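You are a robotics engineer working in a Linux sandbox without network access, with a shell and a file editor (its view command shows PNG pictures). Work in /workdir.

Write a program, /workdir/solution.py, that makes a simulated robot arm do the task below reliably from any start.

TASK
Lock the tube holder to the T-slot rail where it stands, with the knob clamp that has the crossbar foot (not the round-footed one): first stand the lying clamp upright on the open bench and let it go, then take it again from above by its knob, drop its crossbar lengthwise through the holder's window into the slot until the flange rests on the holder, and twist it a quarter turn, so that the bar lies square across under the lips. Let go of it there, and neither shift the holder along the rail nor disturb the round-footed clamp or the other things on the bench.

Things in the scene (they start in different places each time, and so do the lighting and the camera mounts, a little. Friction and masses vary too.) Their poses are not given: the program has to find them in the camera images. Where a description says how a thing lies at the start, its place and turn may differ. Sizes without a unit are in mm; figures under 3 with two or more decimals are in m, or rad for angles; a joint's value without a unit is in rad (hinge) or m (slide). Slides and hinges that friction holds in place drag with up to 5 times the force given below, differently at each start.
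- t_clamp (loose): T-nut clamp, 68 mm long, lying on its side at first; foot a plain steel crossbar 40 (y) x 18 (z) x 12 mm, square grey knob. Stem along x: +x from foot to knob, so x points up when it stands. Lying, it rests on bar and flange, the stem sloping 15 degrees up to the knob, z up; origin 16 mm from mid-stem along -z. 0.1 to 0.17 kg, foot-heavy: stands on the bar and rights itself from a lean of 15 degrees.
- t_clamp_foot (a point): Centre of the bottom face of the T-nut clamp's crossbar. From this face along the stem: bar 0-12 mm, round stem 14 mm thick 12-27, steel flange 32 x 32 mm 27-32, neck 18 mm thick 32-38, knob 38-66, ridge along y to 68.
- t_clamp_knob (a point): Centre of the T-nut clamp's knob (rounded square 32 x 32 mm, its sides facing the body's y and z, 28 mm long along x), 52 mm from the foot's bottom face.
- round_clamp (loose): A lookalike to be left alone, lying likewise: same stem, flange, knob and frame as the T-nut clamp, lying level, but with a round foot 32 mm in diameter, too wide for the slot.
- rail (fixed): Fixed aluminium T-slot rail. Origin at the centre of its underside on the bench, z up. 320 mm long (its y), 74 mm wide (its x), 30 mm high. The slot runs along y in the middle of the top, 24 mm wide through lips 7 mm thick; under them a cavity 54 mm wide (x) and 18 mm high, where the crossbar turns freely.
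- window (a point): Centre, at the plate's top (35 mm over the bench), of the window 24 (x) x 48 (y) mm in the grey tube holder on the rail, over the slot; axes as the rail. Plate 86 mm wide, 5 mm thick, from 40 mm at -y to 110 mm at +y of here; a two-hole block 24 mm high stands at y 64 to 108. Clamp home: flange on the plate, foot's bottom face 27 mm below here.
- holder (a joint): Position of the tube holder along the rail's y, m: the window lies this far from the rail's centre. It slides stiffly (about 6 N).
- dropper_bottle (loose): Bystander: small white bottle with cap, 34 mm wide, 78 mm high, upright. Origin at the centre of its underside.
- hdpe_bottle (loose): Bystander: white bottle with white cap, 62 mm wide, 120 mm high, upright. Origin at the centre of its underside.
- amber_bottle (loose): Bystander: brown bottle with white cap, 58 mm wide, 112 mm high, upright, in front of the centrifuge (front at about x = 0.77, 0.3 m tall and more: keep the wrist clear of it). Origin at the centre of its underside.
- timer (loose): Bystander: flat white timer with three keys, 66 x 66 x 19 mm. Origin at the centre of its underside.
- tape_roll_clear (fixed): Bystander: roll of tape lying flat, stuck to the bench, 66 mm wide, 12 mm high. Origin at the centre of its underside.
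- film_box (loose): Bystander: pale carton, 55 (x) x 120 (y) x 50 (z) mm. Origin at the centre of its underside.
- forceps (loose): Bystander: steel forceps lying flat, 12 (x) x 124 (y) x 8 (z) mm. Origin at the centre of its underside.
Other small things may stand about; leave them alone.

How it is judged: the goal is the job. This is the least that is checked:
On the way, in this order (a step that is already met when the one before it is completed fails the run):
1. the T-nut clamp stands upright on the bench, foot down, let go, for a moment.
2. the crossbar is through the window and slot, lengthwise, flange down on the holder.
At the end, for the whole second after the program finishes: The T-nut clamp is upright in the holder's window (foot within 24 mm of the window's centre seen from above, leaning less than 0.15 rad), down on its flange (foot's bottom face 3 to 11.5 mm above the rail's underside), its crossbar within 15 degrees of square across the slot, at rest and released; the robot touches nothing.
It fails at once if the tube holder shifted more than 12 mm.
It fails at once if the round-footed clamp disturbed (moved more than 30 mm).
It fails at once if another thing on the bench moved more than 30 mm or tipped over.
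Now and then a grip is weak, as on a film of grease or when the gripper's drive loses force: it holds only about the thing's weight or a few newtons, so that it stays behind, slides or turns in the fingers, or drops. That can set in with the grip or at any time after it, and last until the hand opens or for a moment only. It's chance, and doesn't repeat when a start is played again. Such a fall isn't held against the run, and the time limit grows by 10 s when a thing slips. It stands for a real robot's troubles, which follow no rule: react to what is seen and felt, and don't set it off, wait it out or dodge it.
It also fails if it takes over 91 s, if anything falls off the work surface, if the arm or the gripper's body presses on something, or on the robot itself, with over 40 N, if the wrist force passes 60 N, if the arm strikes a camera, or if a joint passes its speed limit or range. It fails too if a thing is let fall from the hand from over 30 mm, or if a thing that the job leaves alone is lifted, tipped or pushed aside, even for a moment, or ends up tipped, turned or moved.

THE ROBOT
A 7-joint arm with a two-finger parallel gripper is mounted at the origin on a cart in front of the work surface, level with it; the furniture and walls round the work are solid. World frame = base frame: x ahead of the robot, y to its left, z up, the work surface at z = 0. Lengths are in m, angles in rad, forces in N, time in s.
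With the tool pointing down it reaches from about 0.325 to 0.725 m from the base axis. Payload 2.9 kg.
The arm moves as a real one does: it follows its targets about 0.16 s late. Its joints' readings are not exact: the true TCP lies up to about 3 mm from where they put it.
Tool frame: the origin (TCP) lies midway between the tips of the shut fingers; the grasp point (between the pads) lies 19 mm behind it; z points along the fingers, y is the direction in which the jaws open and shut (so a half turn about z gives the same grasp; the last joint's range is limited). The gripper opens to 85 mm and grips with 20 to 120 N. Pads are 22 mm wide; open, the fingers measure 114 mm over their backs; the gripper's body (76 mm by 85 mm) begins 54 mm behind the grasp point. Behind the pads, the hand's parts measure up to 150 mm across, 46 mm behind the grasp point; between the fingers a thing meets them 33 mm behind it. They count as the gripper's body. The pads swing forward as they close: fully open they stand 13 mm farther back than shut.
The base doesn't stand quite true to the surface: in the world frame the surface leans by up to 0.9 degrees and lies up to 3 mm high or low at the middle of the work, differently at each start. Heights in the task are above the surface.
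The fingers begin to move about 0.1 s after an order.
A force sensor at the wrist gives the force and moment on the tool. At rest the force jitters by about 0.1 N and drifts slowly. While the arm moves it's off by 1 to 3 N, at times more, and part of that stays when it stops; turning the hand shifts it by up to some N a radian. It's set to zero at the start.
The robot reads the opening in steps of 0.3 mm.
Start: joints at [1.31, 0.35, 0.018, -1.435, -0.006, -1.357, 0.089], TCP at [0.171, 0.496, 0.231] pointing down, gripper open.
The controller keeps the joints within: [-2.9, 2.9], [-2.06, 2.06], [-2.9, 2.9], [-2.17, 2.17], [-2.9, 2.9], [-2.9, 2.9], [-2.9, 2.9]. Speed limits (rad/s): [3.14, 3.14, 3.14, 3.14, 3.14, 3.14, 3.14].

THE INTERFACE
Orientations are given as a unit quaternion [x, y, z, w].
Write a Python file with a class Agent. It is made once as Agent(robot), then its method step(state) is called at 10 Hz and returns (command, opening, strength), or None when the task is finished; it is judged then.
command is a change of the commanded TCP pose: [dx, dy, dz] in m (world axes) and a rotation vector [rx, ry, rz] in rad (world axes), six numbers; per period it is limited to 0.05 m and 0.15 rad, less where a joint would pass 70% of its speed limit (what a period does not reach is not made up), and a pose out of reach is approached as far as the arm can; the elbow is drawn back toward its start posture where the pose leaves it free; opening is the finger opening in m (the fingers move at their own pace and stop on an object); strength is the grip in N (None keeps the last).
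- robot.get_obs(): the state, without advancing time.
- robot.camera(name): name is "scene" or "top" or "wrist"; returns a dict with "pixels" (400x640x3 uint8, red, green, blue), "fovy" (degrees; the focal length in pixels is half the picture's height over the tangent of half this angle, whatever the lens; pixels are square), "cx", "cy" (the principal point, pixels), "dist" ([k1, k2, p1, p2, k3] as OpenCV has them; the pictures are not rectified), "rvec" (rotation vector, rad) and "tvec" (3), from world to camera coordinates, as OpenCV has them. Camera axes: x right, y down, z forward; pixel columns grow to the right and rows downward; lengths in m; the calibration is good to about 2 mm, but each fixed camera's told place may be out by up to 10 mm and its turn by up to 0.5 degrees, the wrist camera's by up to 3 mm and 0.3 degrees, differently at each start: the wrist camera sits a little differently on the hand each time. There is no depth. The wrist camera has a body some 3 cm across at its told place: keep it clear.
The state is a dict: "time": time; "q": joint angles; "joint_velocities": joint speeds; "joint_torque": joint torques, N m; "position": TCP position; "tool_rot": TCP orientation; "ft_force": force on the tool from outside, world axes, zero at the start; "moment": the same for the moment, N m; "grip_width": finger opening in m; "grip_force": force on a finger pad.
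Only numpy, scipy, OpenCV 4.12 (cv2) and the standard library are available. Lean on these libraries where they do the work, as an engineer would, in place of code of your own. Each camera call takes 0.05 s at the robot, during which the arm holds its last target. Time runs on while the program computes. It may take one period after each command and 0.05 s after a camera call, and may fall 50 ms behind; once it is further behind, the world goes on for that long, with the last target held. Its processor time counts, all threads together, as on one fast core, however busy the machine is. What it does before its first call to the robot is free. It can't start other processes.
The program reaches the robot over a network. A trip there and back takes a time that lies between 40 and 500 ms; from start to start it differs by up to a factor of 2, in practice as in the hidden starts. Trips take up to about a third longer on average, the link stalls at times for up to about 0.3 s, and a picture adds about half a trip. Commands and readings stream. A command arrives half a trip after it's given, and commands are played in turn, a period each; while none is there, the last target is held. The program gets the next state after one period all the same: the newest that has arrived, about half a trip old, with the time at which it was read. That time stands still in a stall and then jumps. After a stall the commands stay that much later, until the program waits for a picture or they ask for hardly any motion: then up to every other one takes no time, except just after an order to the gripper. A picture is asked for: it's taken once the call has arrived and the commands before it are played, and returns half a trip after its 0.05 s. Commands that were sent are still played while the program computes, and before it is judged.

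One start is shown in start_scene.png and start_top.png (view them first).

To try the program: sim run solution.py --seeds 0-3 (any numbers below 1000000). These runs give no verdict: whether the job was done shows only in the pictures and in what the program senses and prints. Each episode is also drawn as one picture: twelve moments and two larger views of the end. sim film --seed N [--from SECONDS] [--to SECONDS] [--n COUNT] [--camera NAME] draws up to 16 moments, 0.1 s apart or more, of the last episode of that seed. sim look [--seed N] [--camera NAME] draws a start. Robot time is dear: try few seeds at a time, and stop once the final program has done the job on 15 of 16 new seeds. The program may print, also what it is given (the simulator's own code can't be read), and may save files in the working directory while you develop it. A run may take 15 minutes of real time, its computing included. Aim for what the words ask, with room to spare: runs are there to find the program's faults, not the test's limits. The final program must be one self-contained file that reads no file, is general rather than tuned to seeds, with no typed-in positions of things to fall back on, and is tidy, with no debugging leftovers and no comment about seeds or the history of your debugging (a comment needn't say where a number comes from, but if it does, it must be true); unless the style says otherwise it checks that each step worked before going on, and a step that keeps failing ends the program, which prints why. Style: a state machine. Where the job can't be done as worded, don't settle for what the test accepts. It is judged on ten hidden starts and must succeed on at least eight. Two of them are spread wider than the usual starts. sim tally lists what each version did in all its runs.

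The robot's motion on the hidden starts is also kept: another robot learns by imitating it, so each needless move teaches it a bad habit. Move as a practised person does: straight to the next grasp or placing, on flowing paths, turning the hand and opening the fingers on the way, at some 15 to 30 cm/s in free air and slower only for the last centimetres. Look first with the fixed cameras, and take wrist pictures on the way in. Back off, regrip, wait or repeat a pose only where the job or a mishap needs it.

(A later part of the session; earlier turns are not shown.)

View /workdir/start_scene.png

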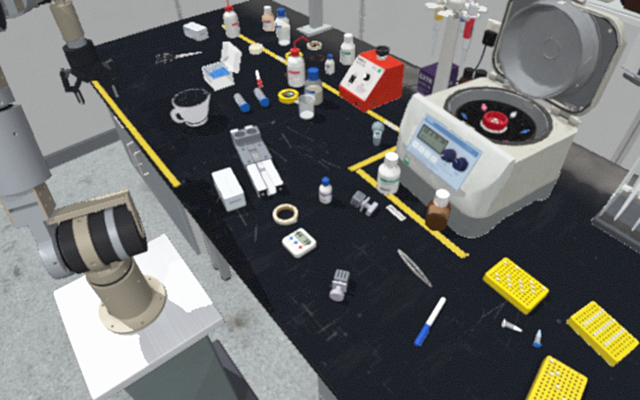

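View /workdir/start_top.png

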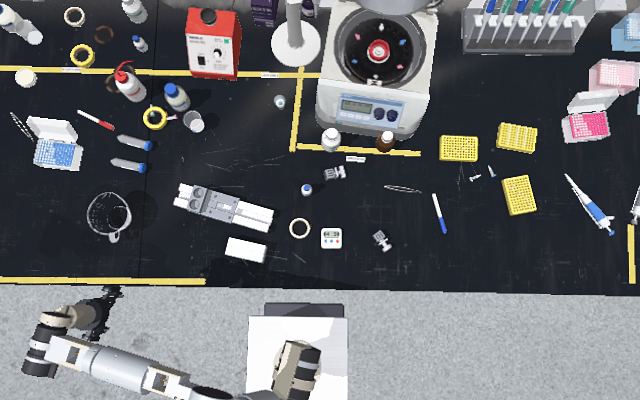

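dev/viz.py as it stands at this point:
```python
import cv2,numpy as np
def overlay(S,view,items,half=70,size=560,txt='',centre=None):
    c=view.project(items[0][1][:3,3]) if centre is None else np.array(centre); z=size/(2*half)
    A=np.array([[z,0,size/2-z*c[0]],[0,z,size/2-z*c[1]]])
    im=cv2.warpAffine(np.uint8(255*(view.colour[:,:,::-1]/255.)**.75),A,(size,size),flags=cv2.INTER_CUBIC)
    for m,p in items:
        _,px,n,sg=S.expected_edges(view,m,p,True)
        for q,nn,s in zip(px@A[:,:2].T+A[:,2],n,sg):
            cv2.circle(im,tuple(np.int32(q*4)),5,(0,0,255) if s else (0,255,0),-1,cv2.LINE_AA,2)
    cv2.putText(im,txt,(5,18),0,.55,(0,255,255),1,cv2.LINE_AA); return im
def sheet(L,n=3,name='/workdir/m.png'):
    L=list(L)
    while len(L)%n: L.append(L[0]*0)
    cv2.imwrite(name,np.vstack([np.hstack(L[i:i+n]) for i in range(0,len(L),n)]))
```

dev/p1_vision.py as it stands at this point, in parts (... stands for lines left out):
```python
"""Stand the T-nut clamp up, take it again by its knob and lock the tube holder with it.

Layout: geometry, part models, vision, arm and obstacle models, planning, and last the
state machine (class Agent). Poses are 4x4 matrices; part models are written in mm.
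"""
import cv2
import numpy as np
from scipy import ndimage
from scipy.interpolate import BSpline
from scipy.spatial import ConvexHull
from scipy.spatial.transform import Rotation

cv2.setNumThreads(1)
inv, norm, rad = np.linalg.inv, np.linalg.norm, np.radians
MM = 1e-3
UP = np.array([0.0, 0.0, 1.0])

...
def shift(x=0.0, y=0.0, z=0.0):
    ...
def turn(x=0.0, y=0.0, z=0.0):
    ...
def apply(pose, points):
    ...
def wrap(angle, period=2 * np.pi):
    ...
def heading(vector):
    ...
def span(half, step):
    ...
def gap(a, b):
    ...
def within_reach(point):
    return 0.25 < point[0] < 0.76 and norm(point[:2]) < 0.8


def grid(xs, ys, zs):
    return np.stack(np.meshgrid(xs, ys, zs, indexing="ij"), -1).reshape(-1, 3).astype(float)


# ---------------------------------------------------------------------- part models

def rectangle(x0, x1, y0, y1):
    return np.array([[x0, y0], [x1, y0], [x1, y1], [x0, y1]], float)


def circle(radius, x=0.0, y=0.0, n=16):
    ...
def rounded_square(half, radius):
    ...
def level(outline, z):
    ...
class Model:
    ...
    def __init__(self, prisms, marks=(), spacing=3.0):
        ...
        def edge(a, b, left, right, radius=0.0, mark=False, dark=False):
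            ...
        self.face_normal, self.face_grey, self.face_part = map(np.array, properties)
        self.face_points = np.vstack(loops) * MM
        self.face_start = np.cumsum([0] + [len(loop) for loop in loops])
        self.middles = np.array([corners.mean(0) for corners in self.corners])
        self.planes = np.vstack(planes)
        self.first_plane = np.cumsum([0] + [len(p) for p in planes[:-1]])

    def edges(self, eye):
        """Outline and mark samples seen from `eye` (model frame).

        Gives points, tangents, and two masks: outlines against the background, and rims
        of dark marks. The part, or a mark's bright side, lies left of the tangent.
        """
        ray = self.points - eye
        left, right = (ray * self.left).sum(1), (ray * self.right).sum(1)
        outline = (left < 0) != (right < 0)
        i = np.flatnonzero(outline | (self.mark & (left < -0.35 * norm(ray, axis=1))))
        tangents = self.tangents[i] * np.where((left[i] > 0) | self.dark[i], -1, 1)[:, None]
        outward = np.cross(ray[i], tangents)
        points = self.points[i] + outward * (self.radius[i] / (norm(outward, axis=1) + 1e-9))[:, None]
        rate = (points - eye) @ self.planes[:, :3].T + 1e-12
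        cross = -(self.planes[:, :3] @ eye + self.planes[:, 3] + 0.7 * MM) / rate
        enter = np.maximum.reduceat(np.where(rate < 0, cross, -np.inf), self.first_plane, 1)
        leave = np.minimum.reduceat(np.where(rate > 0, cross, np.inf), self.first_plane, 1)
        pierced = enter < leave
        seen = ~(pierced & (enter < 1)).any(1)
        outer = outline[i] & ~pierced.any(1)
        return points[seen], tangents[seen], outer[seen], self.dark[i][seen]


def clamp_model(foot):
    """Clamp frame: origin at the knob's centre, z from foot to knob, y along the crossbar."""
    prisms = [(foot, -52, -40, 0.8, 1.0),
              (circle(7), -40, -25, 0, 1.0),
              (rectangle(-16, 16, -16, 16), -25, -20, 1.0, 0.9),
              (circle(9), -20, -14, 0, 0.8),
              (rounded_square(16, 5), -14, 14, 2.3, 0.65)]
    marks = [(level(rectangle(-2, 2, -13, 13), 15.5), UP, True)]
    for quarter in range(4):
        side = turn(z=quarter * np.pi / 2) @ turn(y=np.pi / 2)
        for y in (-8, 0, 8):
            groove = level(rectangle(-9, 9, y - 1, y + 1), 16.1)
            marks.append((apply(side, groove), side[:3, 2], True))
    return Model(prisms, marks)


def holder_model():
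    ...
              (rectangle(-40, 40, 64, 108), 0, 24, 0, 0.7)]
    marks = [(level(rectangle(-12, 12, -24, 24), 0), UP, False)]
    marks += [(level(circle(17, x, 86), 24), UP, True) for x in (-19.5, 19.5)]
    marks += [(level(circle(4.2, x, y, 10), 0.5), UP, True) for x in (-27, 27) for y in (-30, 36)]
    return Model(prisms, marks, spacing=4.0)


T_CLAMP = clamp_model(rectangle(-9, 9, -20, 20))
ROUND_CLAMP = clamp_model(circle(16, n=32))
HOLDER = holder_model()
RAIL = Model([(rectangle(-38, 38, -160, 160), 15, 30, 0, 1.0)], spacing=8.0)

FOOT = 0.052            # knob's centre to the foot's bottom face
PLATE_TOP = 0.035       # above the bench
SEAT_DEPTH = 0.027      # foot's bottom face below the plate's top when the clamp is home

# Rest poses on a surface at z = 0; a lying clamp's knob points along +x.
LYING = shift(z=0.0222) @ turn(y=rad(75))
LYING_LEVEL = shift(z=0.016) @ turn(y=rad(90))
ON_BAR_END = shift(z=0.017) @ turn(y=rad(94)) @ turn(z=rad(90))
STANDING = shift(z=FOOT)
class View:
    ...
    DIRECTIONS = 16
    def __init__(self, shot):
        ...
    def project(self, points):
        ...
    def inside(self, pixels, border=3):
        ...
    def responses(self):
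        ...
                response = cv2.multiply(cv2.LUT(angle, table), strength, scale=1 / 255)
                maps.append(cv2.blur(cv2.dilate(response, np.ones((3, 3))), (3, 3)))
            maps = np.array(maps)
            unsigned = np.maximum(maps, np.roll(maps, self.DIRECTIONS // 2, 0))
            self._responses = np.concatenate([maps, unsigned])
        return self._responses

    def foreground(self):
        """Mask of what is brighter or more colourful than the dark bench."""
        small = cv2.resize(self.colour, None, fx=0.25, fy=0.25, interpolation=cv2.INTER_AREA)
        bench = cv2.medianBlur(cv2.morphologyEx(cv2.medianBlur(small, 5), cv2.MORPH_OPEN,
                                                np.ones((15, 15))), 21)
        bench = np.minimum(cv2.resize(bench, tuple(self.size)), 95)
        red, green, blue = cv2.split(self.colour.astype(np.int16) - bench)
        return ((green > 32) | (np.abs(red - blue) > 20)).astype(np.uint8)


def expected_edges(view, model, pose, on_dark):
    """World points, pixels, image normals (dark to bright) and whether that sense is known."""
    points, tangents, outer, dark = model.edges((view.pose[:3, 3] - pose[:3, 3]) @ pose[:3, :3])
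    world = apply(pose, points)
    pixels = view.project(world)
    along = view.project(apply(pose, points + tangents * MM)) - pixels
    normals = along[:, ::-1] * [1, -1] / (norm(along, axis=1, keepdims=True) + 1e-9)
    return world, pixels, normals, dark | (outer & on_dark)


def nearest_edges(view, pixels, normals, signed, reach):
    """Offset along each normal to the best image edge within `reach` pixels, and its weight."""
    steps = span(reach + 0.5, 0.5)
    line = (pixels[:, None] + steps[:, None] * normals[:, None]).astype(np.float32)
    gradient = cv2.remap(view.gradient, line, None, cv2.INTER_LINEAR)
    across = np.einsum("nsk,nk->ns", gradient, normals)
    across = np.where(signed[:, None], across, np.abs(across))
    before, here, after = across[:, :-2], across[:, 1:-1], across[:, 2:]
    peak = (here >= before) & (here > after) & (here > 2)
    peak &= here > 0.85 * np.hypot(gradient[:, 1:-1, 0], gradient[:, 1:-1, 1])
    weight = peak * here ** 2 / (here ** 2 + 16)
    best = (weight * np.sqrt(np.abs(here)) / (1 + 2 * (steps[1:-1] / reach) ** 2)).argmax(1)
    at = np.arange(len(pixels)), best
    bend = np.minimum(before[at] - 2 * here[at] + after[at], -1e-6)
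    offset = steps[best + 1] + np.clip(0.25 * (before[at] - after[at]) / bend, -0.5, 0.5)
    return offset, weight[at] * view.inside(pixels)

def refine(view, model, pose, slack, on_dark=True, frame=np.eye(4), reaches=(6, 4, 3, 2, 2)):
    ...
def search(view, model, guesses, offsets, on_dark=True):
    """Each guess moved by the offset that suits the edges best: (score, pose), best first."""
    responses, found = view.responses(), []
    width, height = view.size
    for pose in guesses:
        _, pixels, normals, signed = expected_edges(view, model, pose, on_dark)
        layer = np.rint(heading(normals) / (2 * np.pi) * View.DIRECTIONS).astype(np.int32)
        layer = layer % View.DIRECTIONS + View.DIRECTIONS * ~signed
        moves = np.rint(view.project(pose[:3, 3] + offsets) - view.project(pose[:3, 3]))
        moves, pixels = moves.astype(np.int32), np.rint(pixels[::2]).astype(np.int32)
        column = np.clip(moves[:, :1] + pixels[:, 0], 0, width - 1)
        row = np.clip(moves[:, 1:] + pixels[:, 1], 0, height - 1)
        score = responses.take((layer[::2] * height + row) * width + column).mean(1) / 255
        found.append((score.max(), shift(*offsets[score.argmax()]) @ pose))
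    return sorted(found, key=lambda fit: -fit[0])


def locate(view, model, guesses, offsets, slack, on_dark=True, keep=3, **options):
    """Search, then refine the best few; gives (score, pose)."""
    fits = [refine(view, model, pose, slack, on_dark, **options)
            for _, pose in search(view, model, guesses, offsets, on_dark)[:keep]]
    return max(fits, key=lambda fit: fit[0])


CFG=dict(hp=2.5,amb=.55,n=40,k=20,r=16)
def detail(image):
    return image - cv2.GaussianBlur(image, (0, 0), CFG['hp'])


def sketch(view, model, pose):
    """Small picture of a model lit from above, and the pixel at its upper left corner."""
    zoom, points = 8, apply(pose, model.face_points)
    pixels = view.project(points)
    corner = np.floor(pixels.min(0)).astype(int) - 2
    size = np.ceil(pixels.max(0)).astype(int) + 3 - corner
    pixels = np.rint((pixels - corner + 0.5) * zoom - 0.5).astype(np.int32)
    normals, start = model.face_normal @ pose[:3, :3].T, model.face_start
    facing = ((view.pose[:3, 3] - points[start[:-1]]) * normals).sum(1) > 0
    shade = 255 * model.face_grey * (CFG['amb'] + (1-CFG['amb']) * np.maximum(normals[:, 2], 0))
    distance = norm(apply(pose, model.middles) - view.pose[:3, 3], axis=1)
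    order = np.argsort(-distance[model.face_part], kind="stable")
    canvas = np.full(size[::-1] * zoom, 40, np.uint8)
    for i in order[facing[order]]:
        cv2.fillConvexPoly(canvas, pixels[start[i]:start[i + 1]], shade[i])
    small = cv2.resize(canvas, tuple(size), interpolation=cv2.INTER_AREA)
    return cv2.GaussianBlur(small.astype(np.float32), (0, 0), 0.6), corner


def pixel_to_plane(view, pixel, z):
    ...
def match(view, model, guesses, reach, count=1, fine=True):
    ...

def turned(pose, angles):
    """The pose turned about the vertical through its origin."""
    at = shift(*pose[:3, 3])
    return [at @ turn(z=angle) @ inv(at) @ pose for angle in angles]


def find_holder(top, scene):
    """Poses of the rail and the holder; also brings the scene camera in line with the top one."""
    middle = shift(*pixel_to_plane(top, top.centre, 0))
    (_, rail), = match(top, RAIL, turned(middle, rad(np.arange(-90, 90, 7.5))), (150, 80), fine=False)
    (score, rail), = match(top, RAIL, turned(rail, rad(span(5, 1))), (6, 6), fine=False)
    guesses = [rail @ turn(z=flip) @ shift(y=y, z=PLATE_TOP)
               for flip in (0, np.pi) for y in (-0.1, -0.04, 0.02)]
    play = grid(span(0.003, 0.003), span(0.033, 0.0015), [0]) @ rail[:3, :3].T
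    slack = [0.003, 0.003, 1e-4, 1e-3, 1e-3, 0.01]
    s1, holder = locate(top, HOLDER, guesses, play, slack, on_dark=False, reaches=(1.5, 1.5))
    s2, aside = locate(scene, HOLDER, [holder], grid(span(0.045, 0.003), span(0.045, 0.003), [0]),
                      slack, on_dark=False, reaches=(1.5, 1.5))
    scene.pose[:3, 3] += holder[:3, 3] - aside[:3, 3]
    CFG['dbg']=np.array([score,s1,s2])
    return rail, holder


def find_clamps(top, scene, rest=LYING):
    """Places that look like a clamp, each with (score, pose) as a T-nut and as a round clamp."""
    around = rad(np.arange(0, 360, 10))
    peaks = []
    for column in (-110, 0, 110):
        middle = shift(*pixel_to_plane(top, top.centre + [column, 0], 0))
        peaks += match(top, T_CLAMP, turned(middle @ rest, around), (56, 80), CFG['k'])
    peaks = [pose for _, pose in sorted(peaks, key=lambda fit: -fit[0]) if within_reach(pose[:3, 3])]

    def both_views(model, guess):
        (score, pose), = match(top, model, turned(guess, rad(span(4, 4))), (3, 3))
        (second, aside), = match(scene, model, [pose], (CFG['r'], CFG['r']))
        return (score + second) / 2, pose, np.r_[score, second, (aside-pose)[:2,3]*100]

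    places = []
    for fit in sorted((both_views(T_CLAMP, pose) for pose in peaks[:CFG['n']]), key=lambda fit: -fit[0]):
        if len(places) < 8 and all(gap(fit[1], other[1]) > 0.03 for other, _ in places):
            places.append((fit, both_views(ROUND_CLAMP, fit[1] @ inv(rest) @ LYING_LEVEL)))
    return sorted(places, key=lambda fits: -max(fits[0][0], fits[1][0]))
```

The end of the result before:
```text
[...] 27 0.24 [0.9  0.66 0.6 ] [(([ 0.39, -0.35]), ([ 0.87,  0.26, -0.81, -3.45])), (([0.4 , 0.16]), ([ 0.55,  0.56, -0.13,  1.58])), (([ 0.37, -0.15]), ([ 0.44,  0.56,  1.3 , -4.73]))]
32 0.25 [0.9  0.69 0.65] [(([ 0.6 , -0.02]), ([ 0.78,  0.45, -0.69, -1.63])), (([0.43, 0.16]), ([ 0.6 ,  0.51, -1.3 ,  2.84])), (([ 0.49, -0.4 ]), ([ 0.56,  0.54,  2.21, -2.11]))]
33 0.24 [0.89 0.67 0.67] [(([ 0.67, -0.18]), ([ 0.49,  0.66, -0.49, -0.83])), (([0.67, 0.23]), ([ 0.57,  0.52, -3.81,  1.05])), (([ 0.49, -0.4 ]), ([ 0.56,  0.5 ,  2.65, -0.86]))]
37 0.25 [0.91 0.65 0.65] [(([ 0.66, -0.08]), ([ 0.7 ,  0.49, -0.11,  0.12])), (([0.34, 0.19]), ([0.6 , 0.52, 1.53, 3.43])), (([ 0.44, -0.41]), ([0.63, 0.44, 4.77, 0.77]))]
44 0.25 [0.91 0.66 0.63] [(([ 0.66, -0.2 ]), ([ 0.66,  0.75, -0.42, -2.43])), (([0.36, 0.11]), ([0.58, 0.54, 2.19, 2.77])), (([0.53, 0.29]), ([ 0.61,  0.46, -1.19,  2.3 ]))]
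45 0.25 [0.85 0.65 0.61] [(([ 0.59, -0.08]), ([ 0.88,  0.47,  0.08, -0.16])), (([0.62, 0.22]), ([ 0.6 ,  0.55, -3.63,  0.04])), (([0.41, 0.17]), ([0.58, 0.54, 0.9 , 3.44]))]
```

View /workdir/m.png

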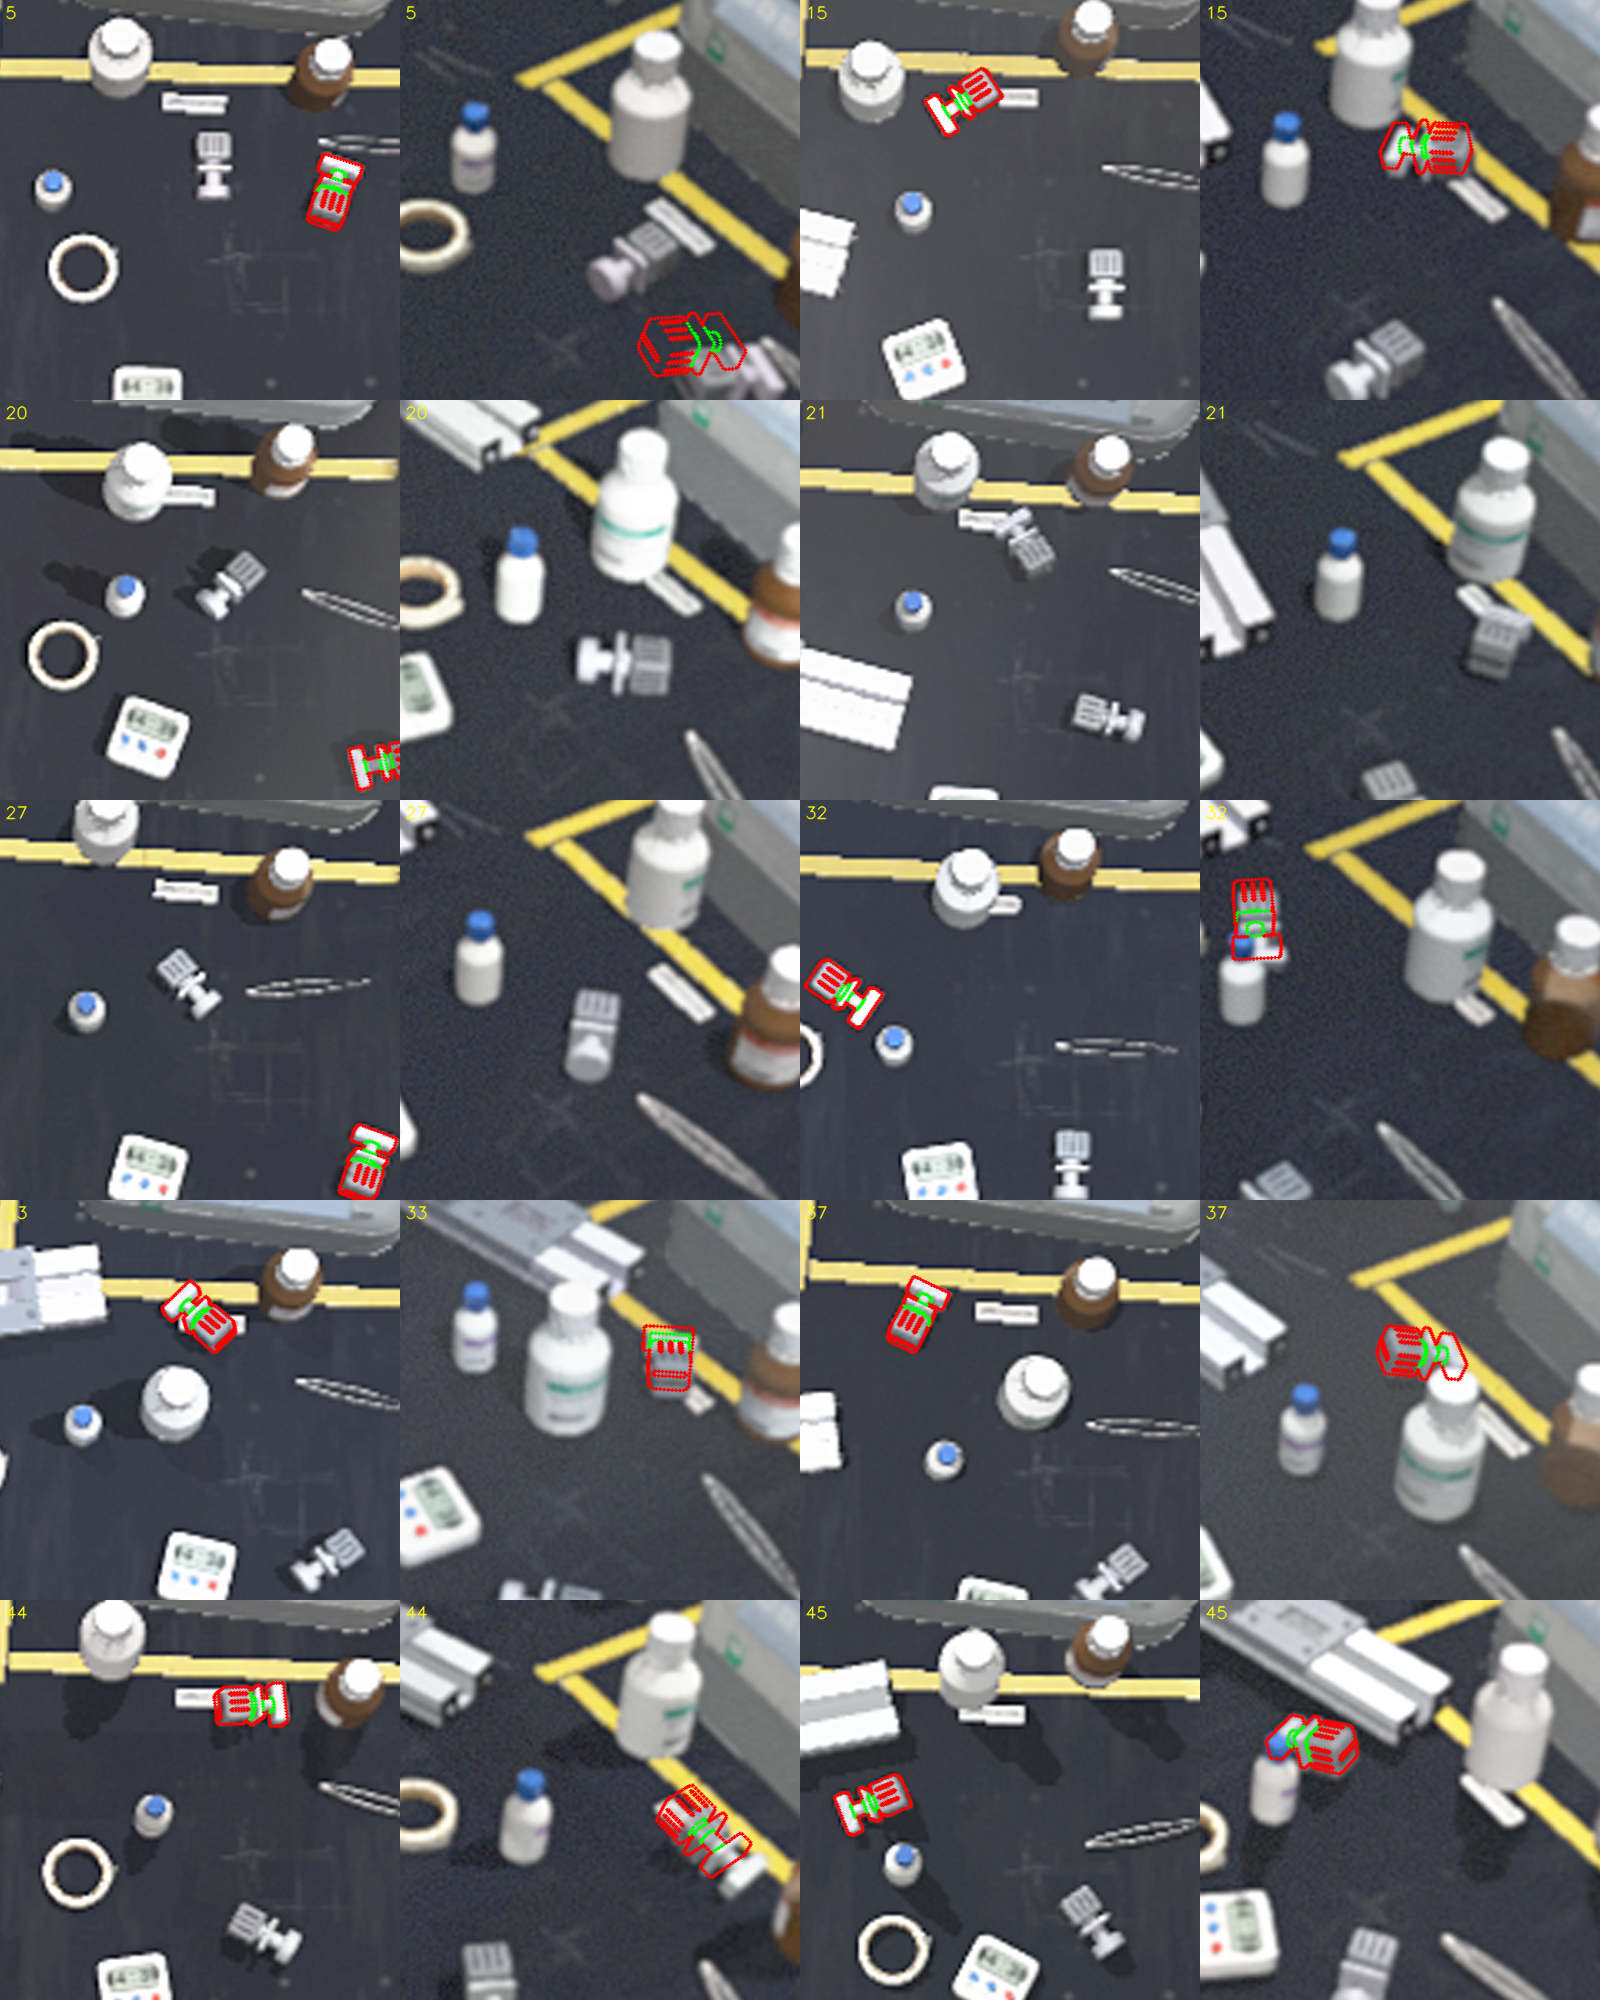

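```bash
cd /workdir; python3 - <<'E'
s=open('dev/p1_vision.py').read()
s=s.replace("from scipy.interpolate import BSpline\nfrom scipy.spatial import ConvexHull\n","")
s=s.replace("CFG=dict(hp=2.5,amb=.55,n=40,k=20,r=16)\n","").replace("CFG['hp']","2.5").replace("(CFG['amb'] + (1-CFG['amb']) *","(0.55 + 0.45 *")
a=s.index("def clamp_model");b=s.index("    marks = [(level(rectangle(-2, 2")
s=s[:a]+'''def clamp_model(foot=None):
    """Clamp frame: origin at the knob's centre, z from foot to knob, y along the crossbar."""
    prisms = [] if foot is None else [(foot, -52, -40, 0.8, 1.0), (circle(7), -40, -25, 0, 1.0)]
    prisms += [(rectangle(-16, 16, -16, 16), -25, -20, 1.0, 0.9),
               (circle(9), -20, -14, 0, 0.8),
               (rounded_square(16, 5), -14, 14, 2.3, 0.65)]
'''+s[b:]
s=s.replace('''T_CLAMP = clamp''','''def bottle_model(*tiers):
    """Stacked cylinders, each (radius, top, grey)."""
    bottoms = [0] + [top for _, top, _ in tiers]
    return Model([(circle(radius), bottom, top, 0, grey)
                  for (radius, top, grey), bottom in zip(tiers, bottoms)], spacing=8.0)


def pads_model():
    """The fully open finger pads in the tool frame, with their bright sides facing the camera."""
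    prisms, marks = [], []
    for y0, y1 in ((42.7, 49.7), (-49.7, -42.7)):
        prisms.append((rectangle(-11, 11, y0, y1), -50.5, -13, 0, 0.2))
        side = level(rectangle(13, 50.5, y0, y1), 11)
        marks.append((apply(turn(y=np.pi / 2), side), np.array([1.0, 0, 0]), False))
    return Model(prisms, marks, spacing=1.5)


CLAMP_HEAD = clamp_model()      # what shows when the foot is in the rail
T_CLAMP = clamp''')
s=s.replace('''
FOOT = 0.052''','''PADS = pads_model()
BOTTLES = (bottle_model((31, 86, 0.95), (25, 96, 0.95), (18, 120, 1.0)),
           bottle_model((29, 80, 0.15), (23, 92, 0.15), (17, 112, 1.0)),
           bottle_model((17, 54, 1.0), (12, 62, 1.0), (10, 78, 0.3)))

FOOT = 0.052''')
a=s.index("    def foreground");b=s.index("def expected_edges")
s=s[:a]+'''    def foreground(self):
        """Mask of what stands out from the dark bench and its yellow marking tape."""
        small = cv2.resize(self.colour, None, fx=0.25, fy=0.25, interpolation=cv2.INTER_AREA)
        small = cv2.morphologyEx(cv2.medianBlur(small, 5), cv2.MORPH_OPEN, np.ones((11, 11)))
        bench = np.minimum(cv2.resize(small, tuple(self.size)), 95)
        red, green, blue = cv2.split(self.colour.astype(np.int16) - bench)
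        yellow = cv2.dilate((green - blue > 45).astype(np.uint8), np.ones((5, 5)))
        return (((np.maximum(red, blue) > 50) & (yellow == 0))).astype(np.uint8)

    def cover(self, solids, margin=2):
        """Mask of the pixels behind convex solids, each given by its corners."""
        mask = np.zeros(self.grey.shape, np.uint8)
        for corners in solids:
            cv2.fillConvexPoly(mask, cv2.convexHull(np.rint(self.project(corners)).astype(np.int32)), 1)
        return cv2.dilate(mask, np.ones((2 * margin + 1,) * 2)) > 0

    def ignore(self, solids):
        """Leave the edges in front of or on these solids out of later fits."""
        self.gradient[self.cover(solids, 3)] = 0
        self._responses = None

    def align(self, pairs):
        """Shift the camera so that points as it saw them, (seen, true), fall on the true ones."""
        matrix, vector = 0.01 * np.eye(3), np.zeros(3)
        for seen, true in pairs:
            ray = seen - self.pose[:3, 3]
            across = np.eye(3) - np.outer(ray, ray) / (ray @ ray)
            matrix, vector = matrix + across, vector + across @ (true - seen)
        self.pose = shift(*np.linalg.solve(matrix, vector)) @ self.pose


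'''+s[b:]
s=s.replace('''    def edges(self, eye):''','''    def solids(self, pose):
        return [apply(pose, corners) for corners in self.corners]

    def edges(self, eye):''')
a=s.index("def find_holder")
s=s[:a]+'''def find_holder(top, scene):
    """Poses of the rail and the holder, or None; brings the scene camera in line with the top one."""
    middle = shift(*pixel_to_plane(top, top.centre, 0))
    (_, rail), = match(top, RAIL, turned(middle, rad(np.arange(-90, 90, 7.5))), (150, 80), fine=False)
    (_, rail), = match(top, RAIL, turned(rail, rad(span(5, 1))), (6, 6), fine=False)
    guesses = [rail @ turn(z=flip) @ shift(y=y, z=PLATE_TOP)
               for flip in (0, np.pi) for y in (-0.1, -0.04, 0.02, 0.08)]
    play = grid(span(0.003, 0.003), span(0.033, 0.0015), [0]) @ rail[:3, :3].T
    slack = [0.003, 0.003, 1e-4, 1e-3, 1e-3, 0.01]
    score, holder = locate(top, HOLDER, guesses, play, slack, on_dark=False, reaches=(1.5, 1.5))
    if score < 0.4:
        return None
    score, aside = locate(scene, HOLDER, [holder], patch(0.045, 0.003), slack, on_dark=False,
                          reaches=(1.5, 1.5))
    if score > 0.35:
        scene.align([(aside[:3, 3], holder[:3, 3])])
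    return rail, holder


def in_both(top, scene, model, guesses, reach):
    """(score, pose by the top camera, pose by the scene camera) of the best guess."""
    (score, pose), = match(top, model, guesses, (3, 3))
    (second, aside), = match(scene, model, [pose], (reach, reach))
    return (score + second) / 2 - 2 * max(gap(pose, aside) - 0.01, 0), pose, aside


def sightings(top, scene, model, rests, count, reach):
    """Distinct places within reach where both fixed cameras see the model, best first."""
    peaks = []
    for column in (-110, 0, 110):
        middle = shift(*pixel_to_plane(top, top.centre + [column, 0], 0))
        peaks += match(top, model, [middle @ rest for rest in rests], (56, 85), count // 2)
    peaks = [pose for _, pose in best_first(peaks) if within_reach(pose[:3, 3])][:count]
    wiggle = rad(span(4, 4)) if len(rests) > 1 else [0]
    found = []
    for fit in best_first(in_both(top, scene, model, turned(pose, wiggle), reach) for pose in peaks):
        if all(gap(fit[1], other[1]) > 0.03 for other in found):
            found.append(fit)
    return found


def find_clamps(top, scene, holder):
    """Likely poses of the T-nut clamp, best first; refines the scene camera's alignment."""
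    likely, pairs = [], [(holder[:3, 3], holder[:3, 3])]
    rests = turned(LYING, rad(np.arange(0, 360, 10)))
    for fit in sightings(top, scene, T_CLAMP, rests, 40, 14)[:8]:
        guesses = turned(fit[1] @ inv(LYING) @ LYING_LEVEL, rad(span(8, 4)))
        rival = in_both(top, scene, ROUND_CLAMP, guesses, 14)
        score, pose, aside = best_first([fit, rival])[0]
        if score > 0.68:
            pairs.append((aside[:3, 3], pose[:3, 3]))
        likely.append((fit[0] - 2 * max(rival[0] - fit[0], 0), fit[1]))
    scene.align(pairs)
    return [pose for score, pose in best_first(likely)[:4] if score > 0.35]


def find_bottles(top, scene):
    found = []
    for model in BOTTLES:
        for score, pose, _ in sightings(top, scene, model, [np.eye(4)], 16, 6):
            if score > 0.35 and all(gap(pose, other) > 0.035 for _, other in found):
                found.append((model, pose))
                DBG.append(round(float(score),2))
                break
    return found
DBG=[]
'''
s=s.replace('''# ---------------------------------------------------------------------- part models''','''def patch(half, step):
    return grid(span(half, step), span(half, step), [0])


def best_first(fits):
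    return sorted(fits, key=lambda fit: -fit[0])


# ---------------------------------------------------------------------- part models''')
s=s.replace("return sorted(found, key=lambda fit: -fit[0])","return best_first(found)").replace("return max(fits, key=lambda fit: fit[0])","return best_first(fits)[0]")
s=s.replace("0.25 < point[0] < 0.76 and norm(point[:2]) < 0.8","0.25 < point[0] < 0.77 and norm(point[:2]) < 0.85")
open('dev/p1_vision.py','w').write(s)
E
cat > dev/p2_plan.py <<'E'


# -------------------------------------------------------------------- arm and hand

PERIOD = 0.1
START_JOINTS = np.array([1.31, 0.35, 0.018, -1.435, -0.006, -1.357, 0.089])
JOINT_RANGE = np.array([2.9, 2.06, 2.9, 2.17, 2.9, 2.9, 2.9])
JOINT_AXES = np.array([[0, 0, 1], [0, 1, 0], [0, 0, 1], [0, -1, 0],
                       [0, 0, 1], [0, -1, 0], [0, 0, 1]], float)
LINKS = np.array([[0, 0.0656, 0.2278], [0, 0, 0.4238], [0, -0.057, 0], [0, 0, 0.3854],
                  [0, -0.0526, 0], [0, 0, 0.3128], [0, 0, 0]])      # each after its joint
DOWN = turn(x=np.pi)


def kinematics(joints):
    """TCP pose and Jacobian."""
    rotation, place, axes, places = np.eye(3), np.zeros(3), [], []
    for angle, axis, link in zip(joints, JOINT_AXES, LINKS):
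        axes.append(rotation @ axis)
        places.append(place)
        rotation = rotation @ cv2.Rodrigues(axis * angle)[0]
        place = place + rotation @ link
    pose = shift(*place)
    pose[:3, :3] = rotation * [-1, -1, 1]
    return pose, np.c_[np.cross(axes, place - np.array(places)), axes].T


def difference(goal, pose):
    """Shift and rotation vector, in world axes, that take a pose to the goal."""
    return np.r_[goal[:3, 3] - pose[:3, 3], cv2.Rodrigues(goal[:3, :3] @ pose[:3, :3].T)[0][:, 0]]


def rehearse(joints, path):
    """Joints after following a path as the controller would; None if it strains a joint."""
    for goal in path:
        before, pull = joints, NULL * (START_JOINTS - joints)
        for _ in range(2):
            pose, jacobian = kinematics(joints)
            error = difference(goal, pose) - jacobian @ pull
            joints = joints + pull + jacobian.T @ np.linalg.solve(
                jacobian @ jacobian.T + 1e-5 * np.eye(6), error)
            pull = 0 * pull
        if ((np.abs(joints) > JOINT_RANGE - 0.06).any() or np.abs(joints - before).max() > 0.2
                or joints[3] > -0.35 or not -2.15 < joints[5] < -0.25):
            return None
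    return joints
NULL=0.1


def hand_spheres(opening, held=None):
    """Spheres (x, y, z, radius) in the tool frame round the hand, wrist, camera and load."""
    y = opening / 2 / MM
    finger = [(0, y + 2, -14, 11), (0, y + 5, -34, 13), (0, y + 17, -54, 17),
              (0, y / 2 + 36, -76, 17), (0, 54, -100, 18), (0, 20, -75, 22)]
    spheres = finger + [(x, -y, z, r) for x, y, z, r in finger]
    spheres += [(0, 0, z, 45) for z in (-112, -145, -180, -220, -260)]
    spheres += [(0, 0, -313, 75), (82, 6, -143, 24), (52, 3, -150, 22)]
    spheres = np.array(spheres, float) * MM
    if held is None:
        return spheres
    load = apply(held, [[0, 0, -0.008], [0, -0.011, -0.044], [0, 0.011, -0.044]])
    return np.vstack([spheres, np.c_[load, [0.024, 0.014, 0.014]]])


# ------------------------------------------------------------------------ obstacles

class Obstacles:
    """Distance field of the things on the bench, built from the fixed cameras."""

    CELL = 0.006
    ORIGIN = np.array([0.2, -0.6, 0.0])
    SHAPE = (110, 200, 30)
    CENTRIFUGE_FRONT, CENTRIFUGE_TOP, CENTRIFUGE_LID = 0.76, 0.31, 0.95

    def __init__(self, top, scene, known, clamp):
        """known: (model, pose) of the things recognised; clamp: pose of the one to be moved."""
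        self.offset = np.zeros(3)       # true place less the top camera's
        cells = self.ORIGIN + self.CELL * grid(range(self.SHAPE[0]), range(self.SHAPE[1]), [0])
        solids = [solid for model, pose in known for solid in model.solids(pose)]
        grounded = [np.vstack([solid, solid * [1, 1, 0]]) for solid in solids]
        masks = [cv2.morphologyEx(view.foreground(), cv2.MORPH_CLOSE, np.ones((5, 5)))
                 & ~view.cover(grounded + T_CLAMP.solids(clamp), 3) for view in (top, scene)]
        masks[1] = cv2.dilate(masks[1], np.ones((3, 3)))

        def shows(view, mask, points):
            column, row = np.clip(np.rint(view.project(points)), 0, view.size - 1).astype(int).T
            return mask[row, column] > 0

        # Any other thing is as high as both cameras allow; off the bench nothing is in the way.
        heights = np.zeros(len(cells))
        middle = apply(clamp, [0, 0, -0.018])
        i = np.flatnonzero(shows(top, masks[0], cells + 0.008 * UP)
                           & (norm((cells - middle)[:, :2], axis=1) > 0.05))
        heights[i] = 0.008
        blobs, _ = ndimage.label(heights.reshape(self.SHAPE[:2]))
        i = i[~np.isin(blobs.ravel()[i], blobs[0])]
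        for z in np.arange(0.016, 0.15, 0.008):
            points = cells[i] + z * UP
            i = i[shows(top, masks[0], points) & shows(scene, masks[1], points)]
            heights[i] = z
        self.heights = heights.reshape(self.SHAPE[:2])
        for solid in solids:
            sides = ConvexHull(solid[:, :2]).equations
            inside = (cells[:, :2] @ sides[:, :2].T + sides[:, 2]).max(1) < self.CELL / 3
            heights[inside] = np.maximum(heights[inside], solid[:, 2].max())
        free = self.CELL * np.arange(self.SHAPE[2]) >= self.heights[..., None]
        self.field = ndimage.distance_transform_edt(free, sampling=self.CELL)

    def distance(self, points):
        index = np.moveaxis((points - self.offset - self.ORIGIN) / self.CELL, -1, 0)
        things = ndimage.map_coordinates(self.field, index, order=1, mode="nearest")
        things += self.CELL * np.maximum(index[2] + 1 - self.SHAPE[2], 0)
        x, z = points[..., 0], points[..., 2]
        centrifuge = np.hypot(np.maximum(self.CENTRIFUGE_FRONT - x, 0),
                              np.maximum(z - self.CENTRIFUGE_TOP, 0))
        return things, np.minimum(centrifuge, self.CENTRIFUGE_LID - x)

    def clearance(self, poses, spheres):
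        """Least gap between the spheres and anything else, for each tool pose."""
        centres = spheres[:, :3] @ np.swapaxes(poses[..., :3, :3], -1, -2) + poses[..., None, :3, 3]
        bench = np.where(spheres[:, 2] < -0.06, centres[..., 2], np.inf)
        return (np.minimum.reduce([*self.distance(centres), bench]) - spheres[:, 3]).min(-1)


# ------------------------------------------------------------------------- planning

SPEED, TURN_SPEED = 0.3, 1.3
PICK_OPENING, RELEASE_OPENING = 0.048, 0.054
ROOM = 0.025            # clearance that is worth no further detour
STAND_HOVER = 0.018     # foot above the bench for the last look before it is set down
WINDOW_HOVER = 0.03     # foot above the plate for the last look before it goes in
FROM_ABOVE = DOWN @ shift(z=0.012)      # tool in the clamp's frame
OVER_KNOB = 0.042       # tool above that grasp, the finger tips clear of the knob


def coordinates(pose):
    """Position, yaw, tilt and roll; the yaw is counted as the last joint can turn."""
    yaw, tilt, roll = Rotation.from_matrix((pose @ DOWN)[:3, :3]).as_euler("ZYX")
    bearing = heading(pose[:3, 3])
    return np.r_[pose[:3, 3], bearing + wrap(yaw - bearing), tilt, roll]


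def travel_time(change, speed=SPEED):
    return np.hypot(norm(change[..., :3], axis=-1) / speed, norm(change[..., 3:], axis=-1) / TURN_SPEED)


def route(waypoints, speeds=SPEED, blend=4):
    """One pose per period through the waypoints, ends and corners eased over `blend` periods."""
    points = np.array([coordinates(w) if w.ndim == 2 else w for w in waypoints])
    times = np.r_[0, np.cumsum(travel_time(np.diff(points, axis=0), np.array(speeds)) + 1e-6)]
    count = int(np.ceil(times[-1] / PERIOD))
    ticks = np.arange(2 - blend, count + blend) * times[-1] / count
    kernel = np.hanning(blend + 2)[1:-1]
    points = np.array([np.convolve(np.interp(ticks, times, column), kernel / kernel.sum(), "valid")
                       for column in points.T]).T
    poses = np.tile(np.eye(4), (len(points), 1, 1))
    poses[:, :3, :3] = Rotation.from_euler("ZYX", points[:, 3:]).as_matrix()
    poses[:, :3, 3] = points[:, :3]
    return poses @ DOWN


def transfer(obstacles, start, goal, spheres, lift=0.0, drop=0.015, room=ROOM):
    """The lowest arch from start to goal that clears the things in between."""
    a, b = coordinates(start), coordinates(goal)
    ends = obstacles.clearance(np.array([start, goal]), spheres)
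    options = []
    for height in np.arange(0.06, 0.3, 0.02):
        up, over = a.copy(), b.copy()
        up[2], over[2] = max(a[2] + lift, height), max(b[2] + drop, height)
        across = np.linspace(up, over, 7)
        radii = norm(across[:, :2], axis=1)
        across[:, :2] *= np.maximum(min(radii[0], radii[-1], 0.45) / radii, 1)[:, None]
        path = route([a, *across, b], [0.2] + [SPEED] * 6 + [0.15], blend=5)
        wanted = np.minimum(*(end - 0.003 + 0.3 * norm(path[:, :2, 3] - point[:2], axis=1)
                              for end, point in zip(ends, (a, b))))
        lack = (np.minimum(wanted, room) - obstacles.clearance(path, spheres)).max()
        if lack <= 0:
            return path
        options.append((-lack - 0.02 * height, path))
    return best_first(options)[0][1]


def crowding(clearance, room=ROOM):
    """Cost, in seconds of detour, of passing things with so little clearance."""
    return 6 * np.maximum(1 - clearance / room, 0) ** 2


def reachable(poses):
    """Is the wrist neither too near the shoulder nor too far from it?"""
    wrist = poses[..., :3, 3] - LINKS[5, 2] * poses[..., :3, 2]
    stretch = norm(wrist - LINKS[0, 2] * UP, axis=-1)
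    return (stretch > 0.41) & (stretch < 0.79)


def side_grasp(clamp, slant, flip, skew):
    """Tool pose in a lying clamp's frame: jaws level on the knob, `slant` from the stem.

    With a skew the jaws come in askew and turn the clamp on the bench as they close.
    Gives the pose before and after they have closed.
    """
    quarters = [turn(z=k * np.pi / 2) for k in range(4)]
    side = min(quarters, key=lambda quarter: (clamp @ quarter)[2, 0])
    depth = np.clip(clamp[2, 3] - 0.011, 0.005, 0.011)
    grasp = side @ turn(y=-slant) @ turn(z=flip) @ DOWN @ shift(z=depth)
    return turn(*skew * clamp[2, :3]) @ grasp, grasp


def plan_stand(obstacles, joints, tool, held, holder, bench, lift):
    """Path that brings the held clamp upright over a free spot; None if there is none."""
    here, spheres = coordinates(tool), hand_spheres(RELEASE_OPENING)
    spots = (tool @ held)[:3, 3] * [1, 1, 0] + patch(0.32, 0.02)
    space = np.minimum(*obstacles.distance(spots))
    radii = norm(spots, axis=1)
    usable = (space > 0.04) & (radii > 0.4) & (radii < 0.68) & (spots[:, 0] > 0.36)
    spots, space = spots[usable], space[usable]
    uprights = turned(upright(tool @ held), rad(np.arange(0, 360, 15)))
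    hands = np.array([shift(*(bench + FOOT) * UP - pose[:3, 3]) @ pose @ inv(held) for pose in uprights])
    poses = np.tile(hands, (len(spots), 1, 1, 1))
    poses[..., :3, 3] += spots[:, None]
    there = np.tile([coordinates(hand) for hand in hands], (len(spots), 1, 1))
    there[..., :3] = poses[..., :3, 3]
    there[..., 3] = heading(there) + wrap(there[..., 3] - heading(there))
    onward = np.hypot(norm(spots - holder[:3, 3], axis=1)[:, None] / SPEED,
                      (there[..., 3] - wrap(heading(holder[:3, 0]), np.pi)) / TURN_SPEED)
    cost = travel_time(there - here) + 0.7 * onward + crowding(space, 0.08)[:, None]
    usable = reachable(poses)
    order = np.argsort(cost[usable])[:2500]
    poses, cost = poses[usable][order], cost[usable][order]
    clearance = obstacles.clearance(poses, spheres)
    order = [i for i in np.argsort(cost + crowding(clearance, 0.035))[:400] if clearance[i] > 0.008]
    refused = []
    for pose in poses[order]:
        if any(np.allclose(pose[:3, :3], other[:3, :3]) and gap(pose, other) < 0.07 for other in refused):
            continue
        swing = swing_upright(pose, pose @ held)
        if obstacles.clearance(np.r_[swing, [shift(z=-OVER_KNOB) @ swing[-1]]], spheres).min() < 0.012:
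            continue
        path = transfer(obstacles, tool, shift(z=STAND_HOVER) @ pose, hand_spheres(KNOB, held), lift, 0.01)
        if rehearse(joints, np.r_[path, swing]) is not None:
            return path
        refused.append(pose)
        if len(refused) == 10:
            break
    return None


def upright(clamp):
    """The clamp's pose turned the shortest way, about its knob, until the stem is vertical."""
    pose = clamp.copy()
    pose[:3, :3] = Rotation.align_vectors(UP, clamp[:3, 2])[0].as_matrix() @ clamp[:3, :3]
    return pose


def swing_upright(tool, clamp):
    """Path of the open hand from a slanted grasp, round the standing clamp's knob, to above it."""
    goal = shift(*clamp[:3, 3] + OVER_KNOB * UP) @ turn(z=coordinates(tool)[3]) @ FROM_ABOVE
    return route([tool, goal])


def plan_pick(obstacles, joints, tool, clamp, holder):
    """Choose the grasp on a lying clamp; gives (path to look at it, grasp settings) or None."""
    here, spheres, options = coordinates(tool), hand_spheres(PICK_OPENING), []
    backs = np.array([shift(z=-back) for back in (0, 0.02, 0.04, 0.06, 0.08, 0.1, 0.12, 0.14)])
    for settings in grid(rad(np.arange(35, 81, 5)), (0, np.pi), rad(span(30, 10))):
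        slant, _, skew = settings
        line = clamp @ side_grasp(clamp, *settings)[0] @ backs
        clearance = obstacles.clearance(line, spheres)
        # The look is taken from where the fixed cameras' error can do no harm.
        look = next((i for i in range(3, len(line)) if clearance[i] > 0.03), 3 + clearance[3:].argmax())
        if reachable(line[[0, look]]).all() and clearance[:look + 1].min() > 0:
            cost = (0.5 * travel_time(coordinates(line[look]) - here) + crowding(clearance[:look + 1].min())
                    + 1.5 * (slant - rad(48)) ** 2 + 3 * abs(skew))
            options.append((-cost, settings, line[look], line[0]))
    for _, settings, look, grasp in best_first(options)[:16]:
        path = transfer(obstacles, tool, look, spheres, room=0.045)
        there = rehearse(joints, np.r_[path, route([look, grasp], 0.15)])
        held = inv(side_grasp(clamp, *settings)[1])
        if there is not None and plan_stand(obstacles, there, grasp, held, holder, 0, 0.05) is not None:
            return path, settings
    return None
E
sed -i 's/^from scipy import ndimage/from scipy import ndimage\nfrom scipy.spatial import ConvexHull/; s/^FOOT = 0.052 /KNOB = 0.032            # width\nFOOT = 0.052 /' dev/p1_vision.py
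cat dev/p1_vision.py dev/p2_plan.py > dev/lib.py
cat > dev/t5.py <<'E'
import pickle,time,sys,lib as S
from lib import *
from viz import *
np.set_printoptions(precision=2,suppress=True,linewidth=170)
print(kinematics(START_JOINTS)[0][:3,3]*1e3); L=[]
for f in(0,1):
    log,pics=pickle.load(open(f'data/ex{f}.pkl','rb'))
    print('fk',max(norm(kinematics(l[0]['q'])[0][:3,3]-l[0]['position']) for l in log))
    for k in(0,.02,.05,.1,.2,.4,.8):
        q=START_JOINTS.copy();e=[]
        for l in log:
            goal=kinematics(l[0]['q'])[0];pull=k*(START_JOINTS-q)
            for _ in range(3):
                p,J=kinematics(q);q=q+pull+np.linalg.pinv(J)@(difference(goal,p)-J@pull);pull=0*pull
            e.append(np.abs(q-l[0]['q']).max())
        print(k,round(np.mean(e),3),round(max(e),3))
    for p in pics:
        if p['name']=='wrist' and p['obs']['grip_width']>.084:
            v=View(p)
            if p is pics[2]: mount=inv(kinematics(p['obs']['q'])[0])@v.pose
            v.pose=mount
            s,P=locate(v,PADS,[shift(z=z) for z in span(.003,.0015)],patch(.005,.0005),[.003]*3+[.001]*3,False,reaches=(3,2,2))
            print(round(s,2),P[:3,3]*1e3,p['obs']['grip_width'])
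            if p is pics[2] or p is pics[4]: L+=[overlay(S,v,[(PADS,P)],half=50,size=500,centre=c) for c in((185,300),(430,300))]
sheet(L,2)
E
python3 dev/t5.py
```

View /workdir/m.png

```text
[170.79 496.41 230.84]
fk 0.00017446241912211645
0 0.342 0.687
0.02 0.304 0.577
0.05 0.298 0.58
0.1 0.299 0.629
0.2 0.3 0.675
0.4 0.3 0.696
0.8 0.3 0.704
0.48 [-1.53  0.88 -1.7 ] 0.085536
0.47 [-1.8   0.83 -0.81] 0.084942
0.39 [-1.91  0.89 -3.34] 0.084942
0.44 [-1.88  0.87 -0.83] 0.084942
0.44 [-1.86  0.86 -0.55] 0.084942
0.43 [-1.89  0.91 -3.38] 0.084942
0.43 [-1.88  0.89 -3.31] 0.084942
fk 0.00016858940292054005
0 0.366 0.621
0.02 0.3 0.5
0.05 0.285 0.455
0.1 0.281 0.456
0.2 0.278 0.472
0.4 0.277 0.484
0.8 0.276 0.49
0.48 [-1.17 -2.15 -1.  ] 0.085536
```

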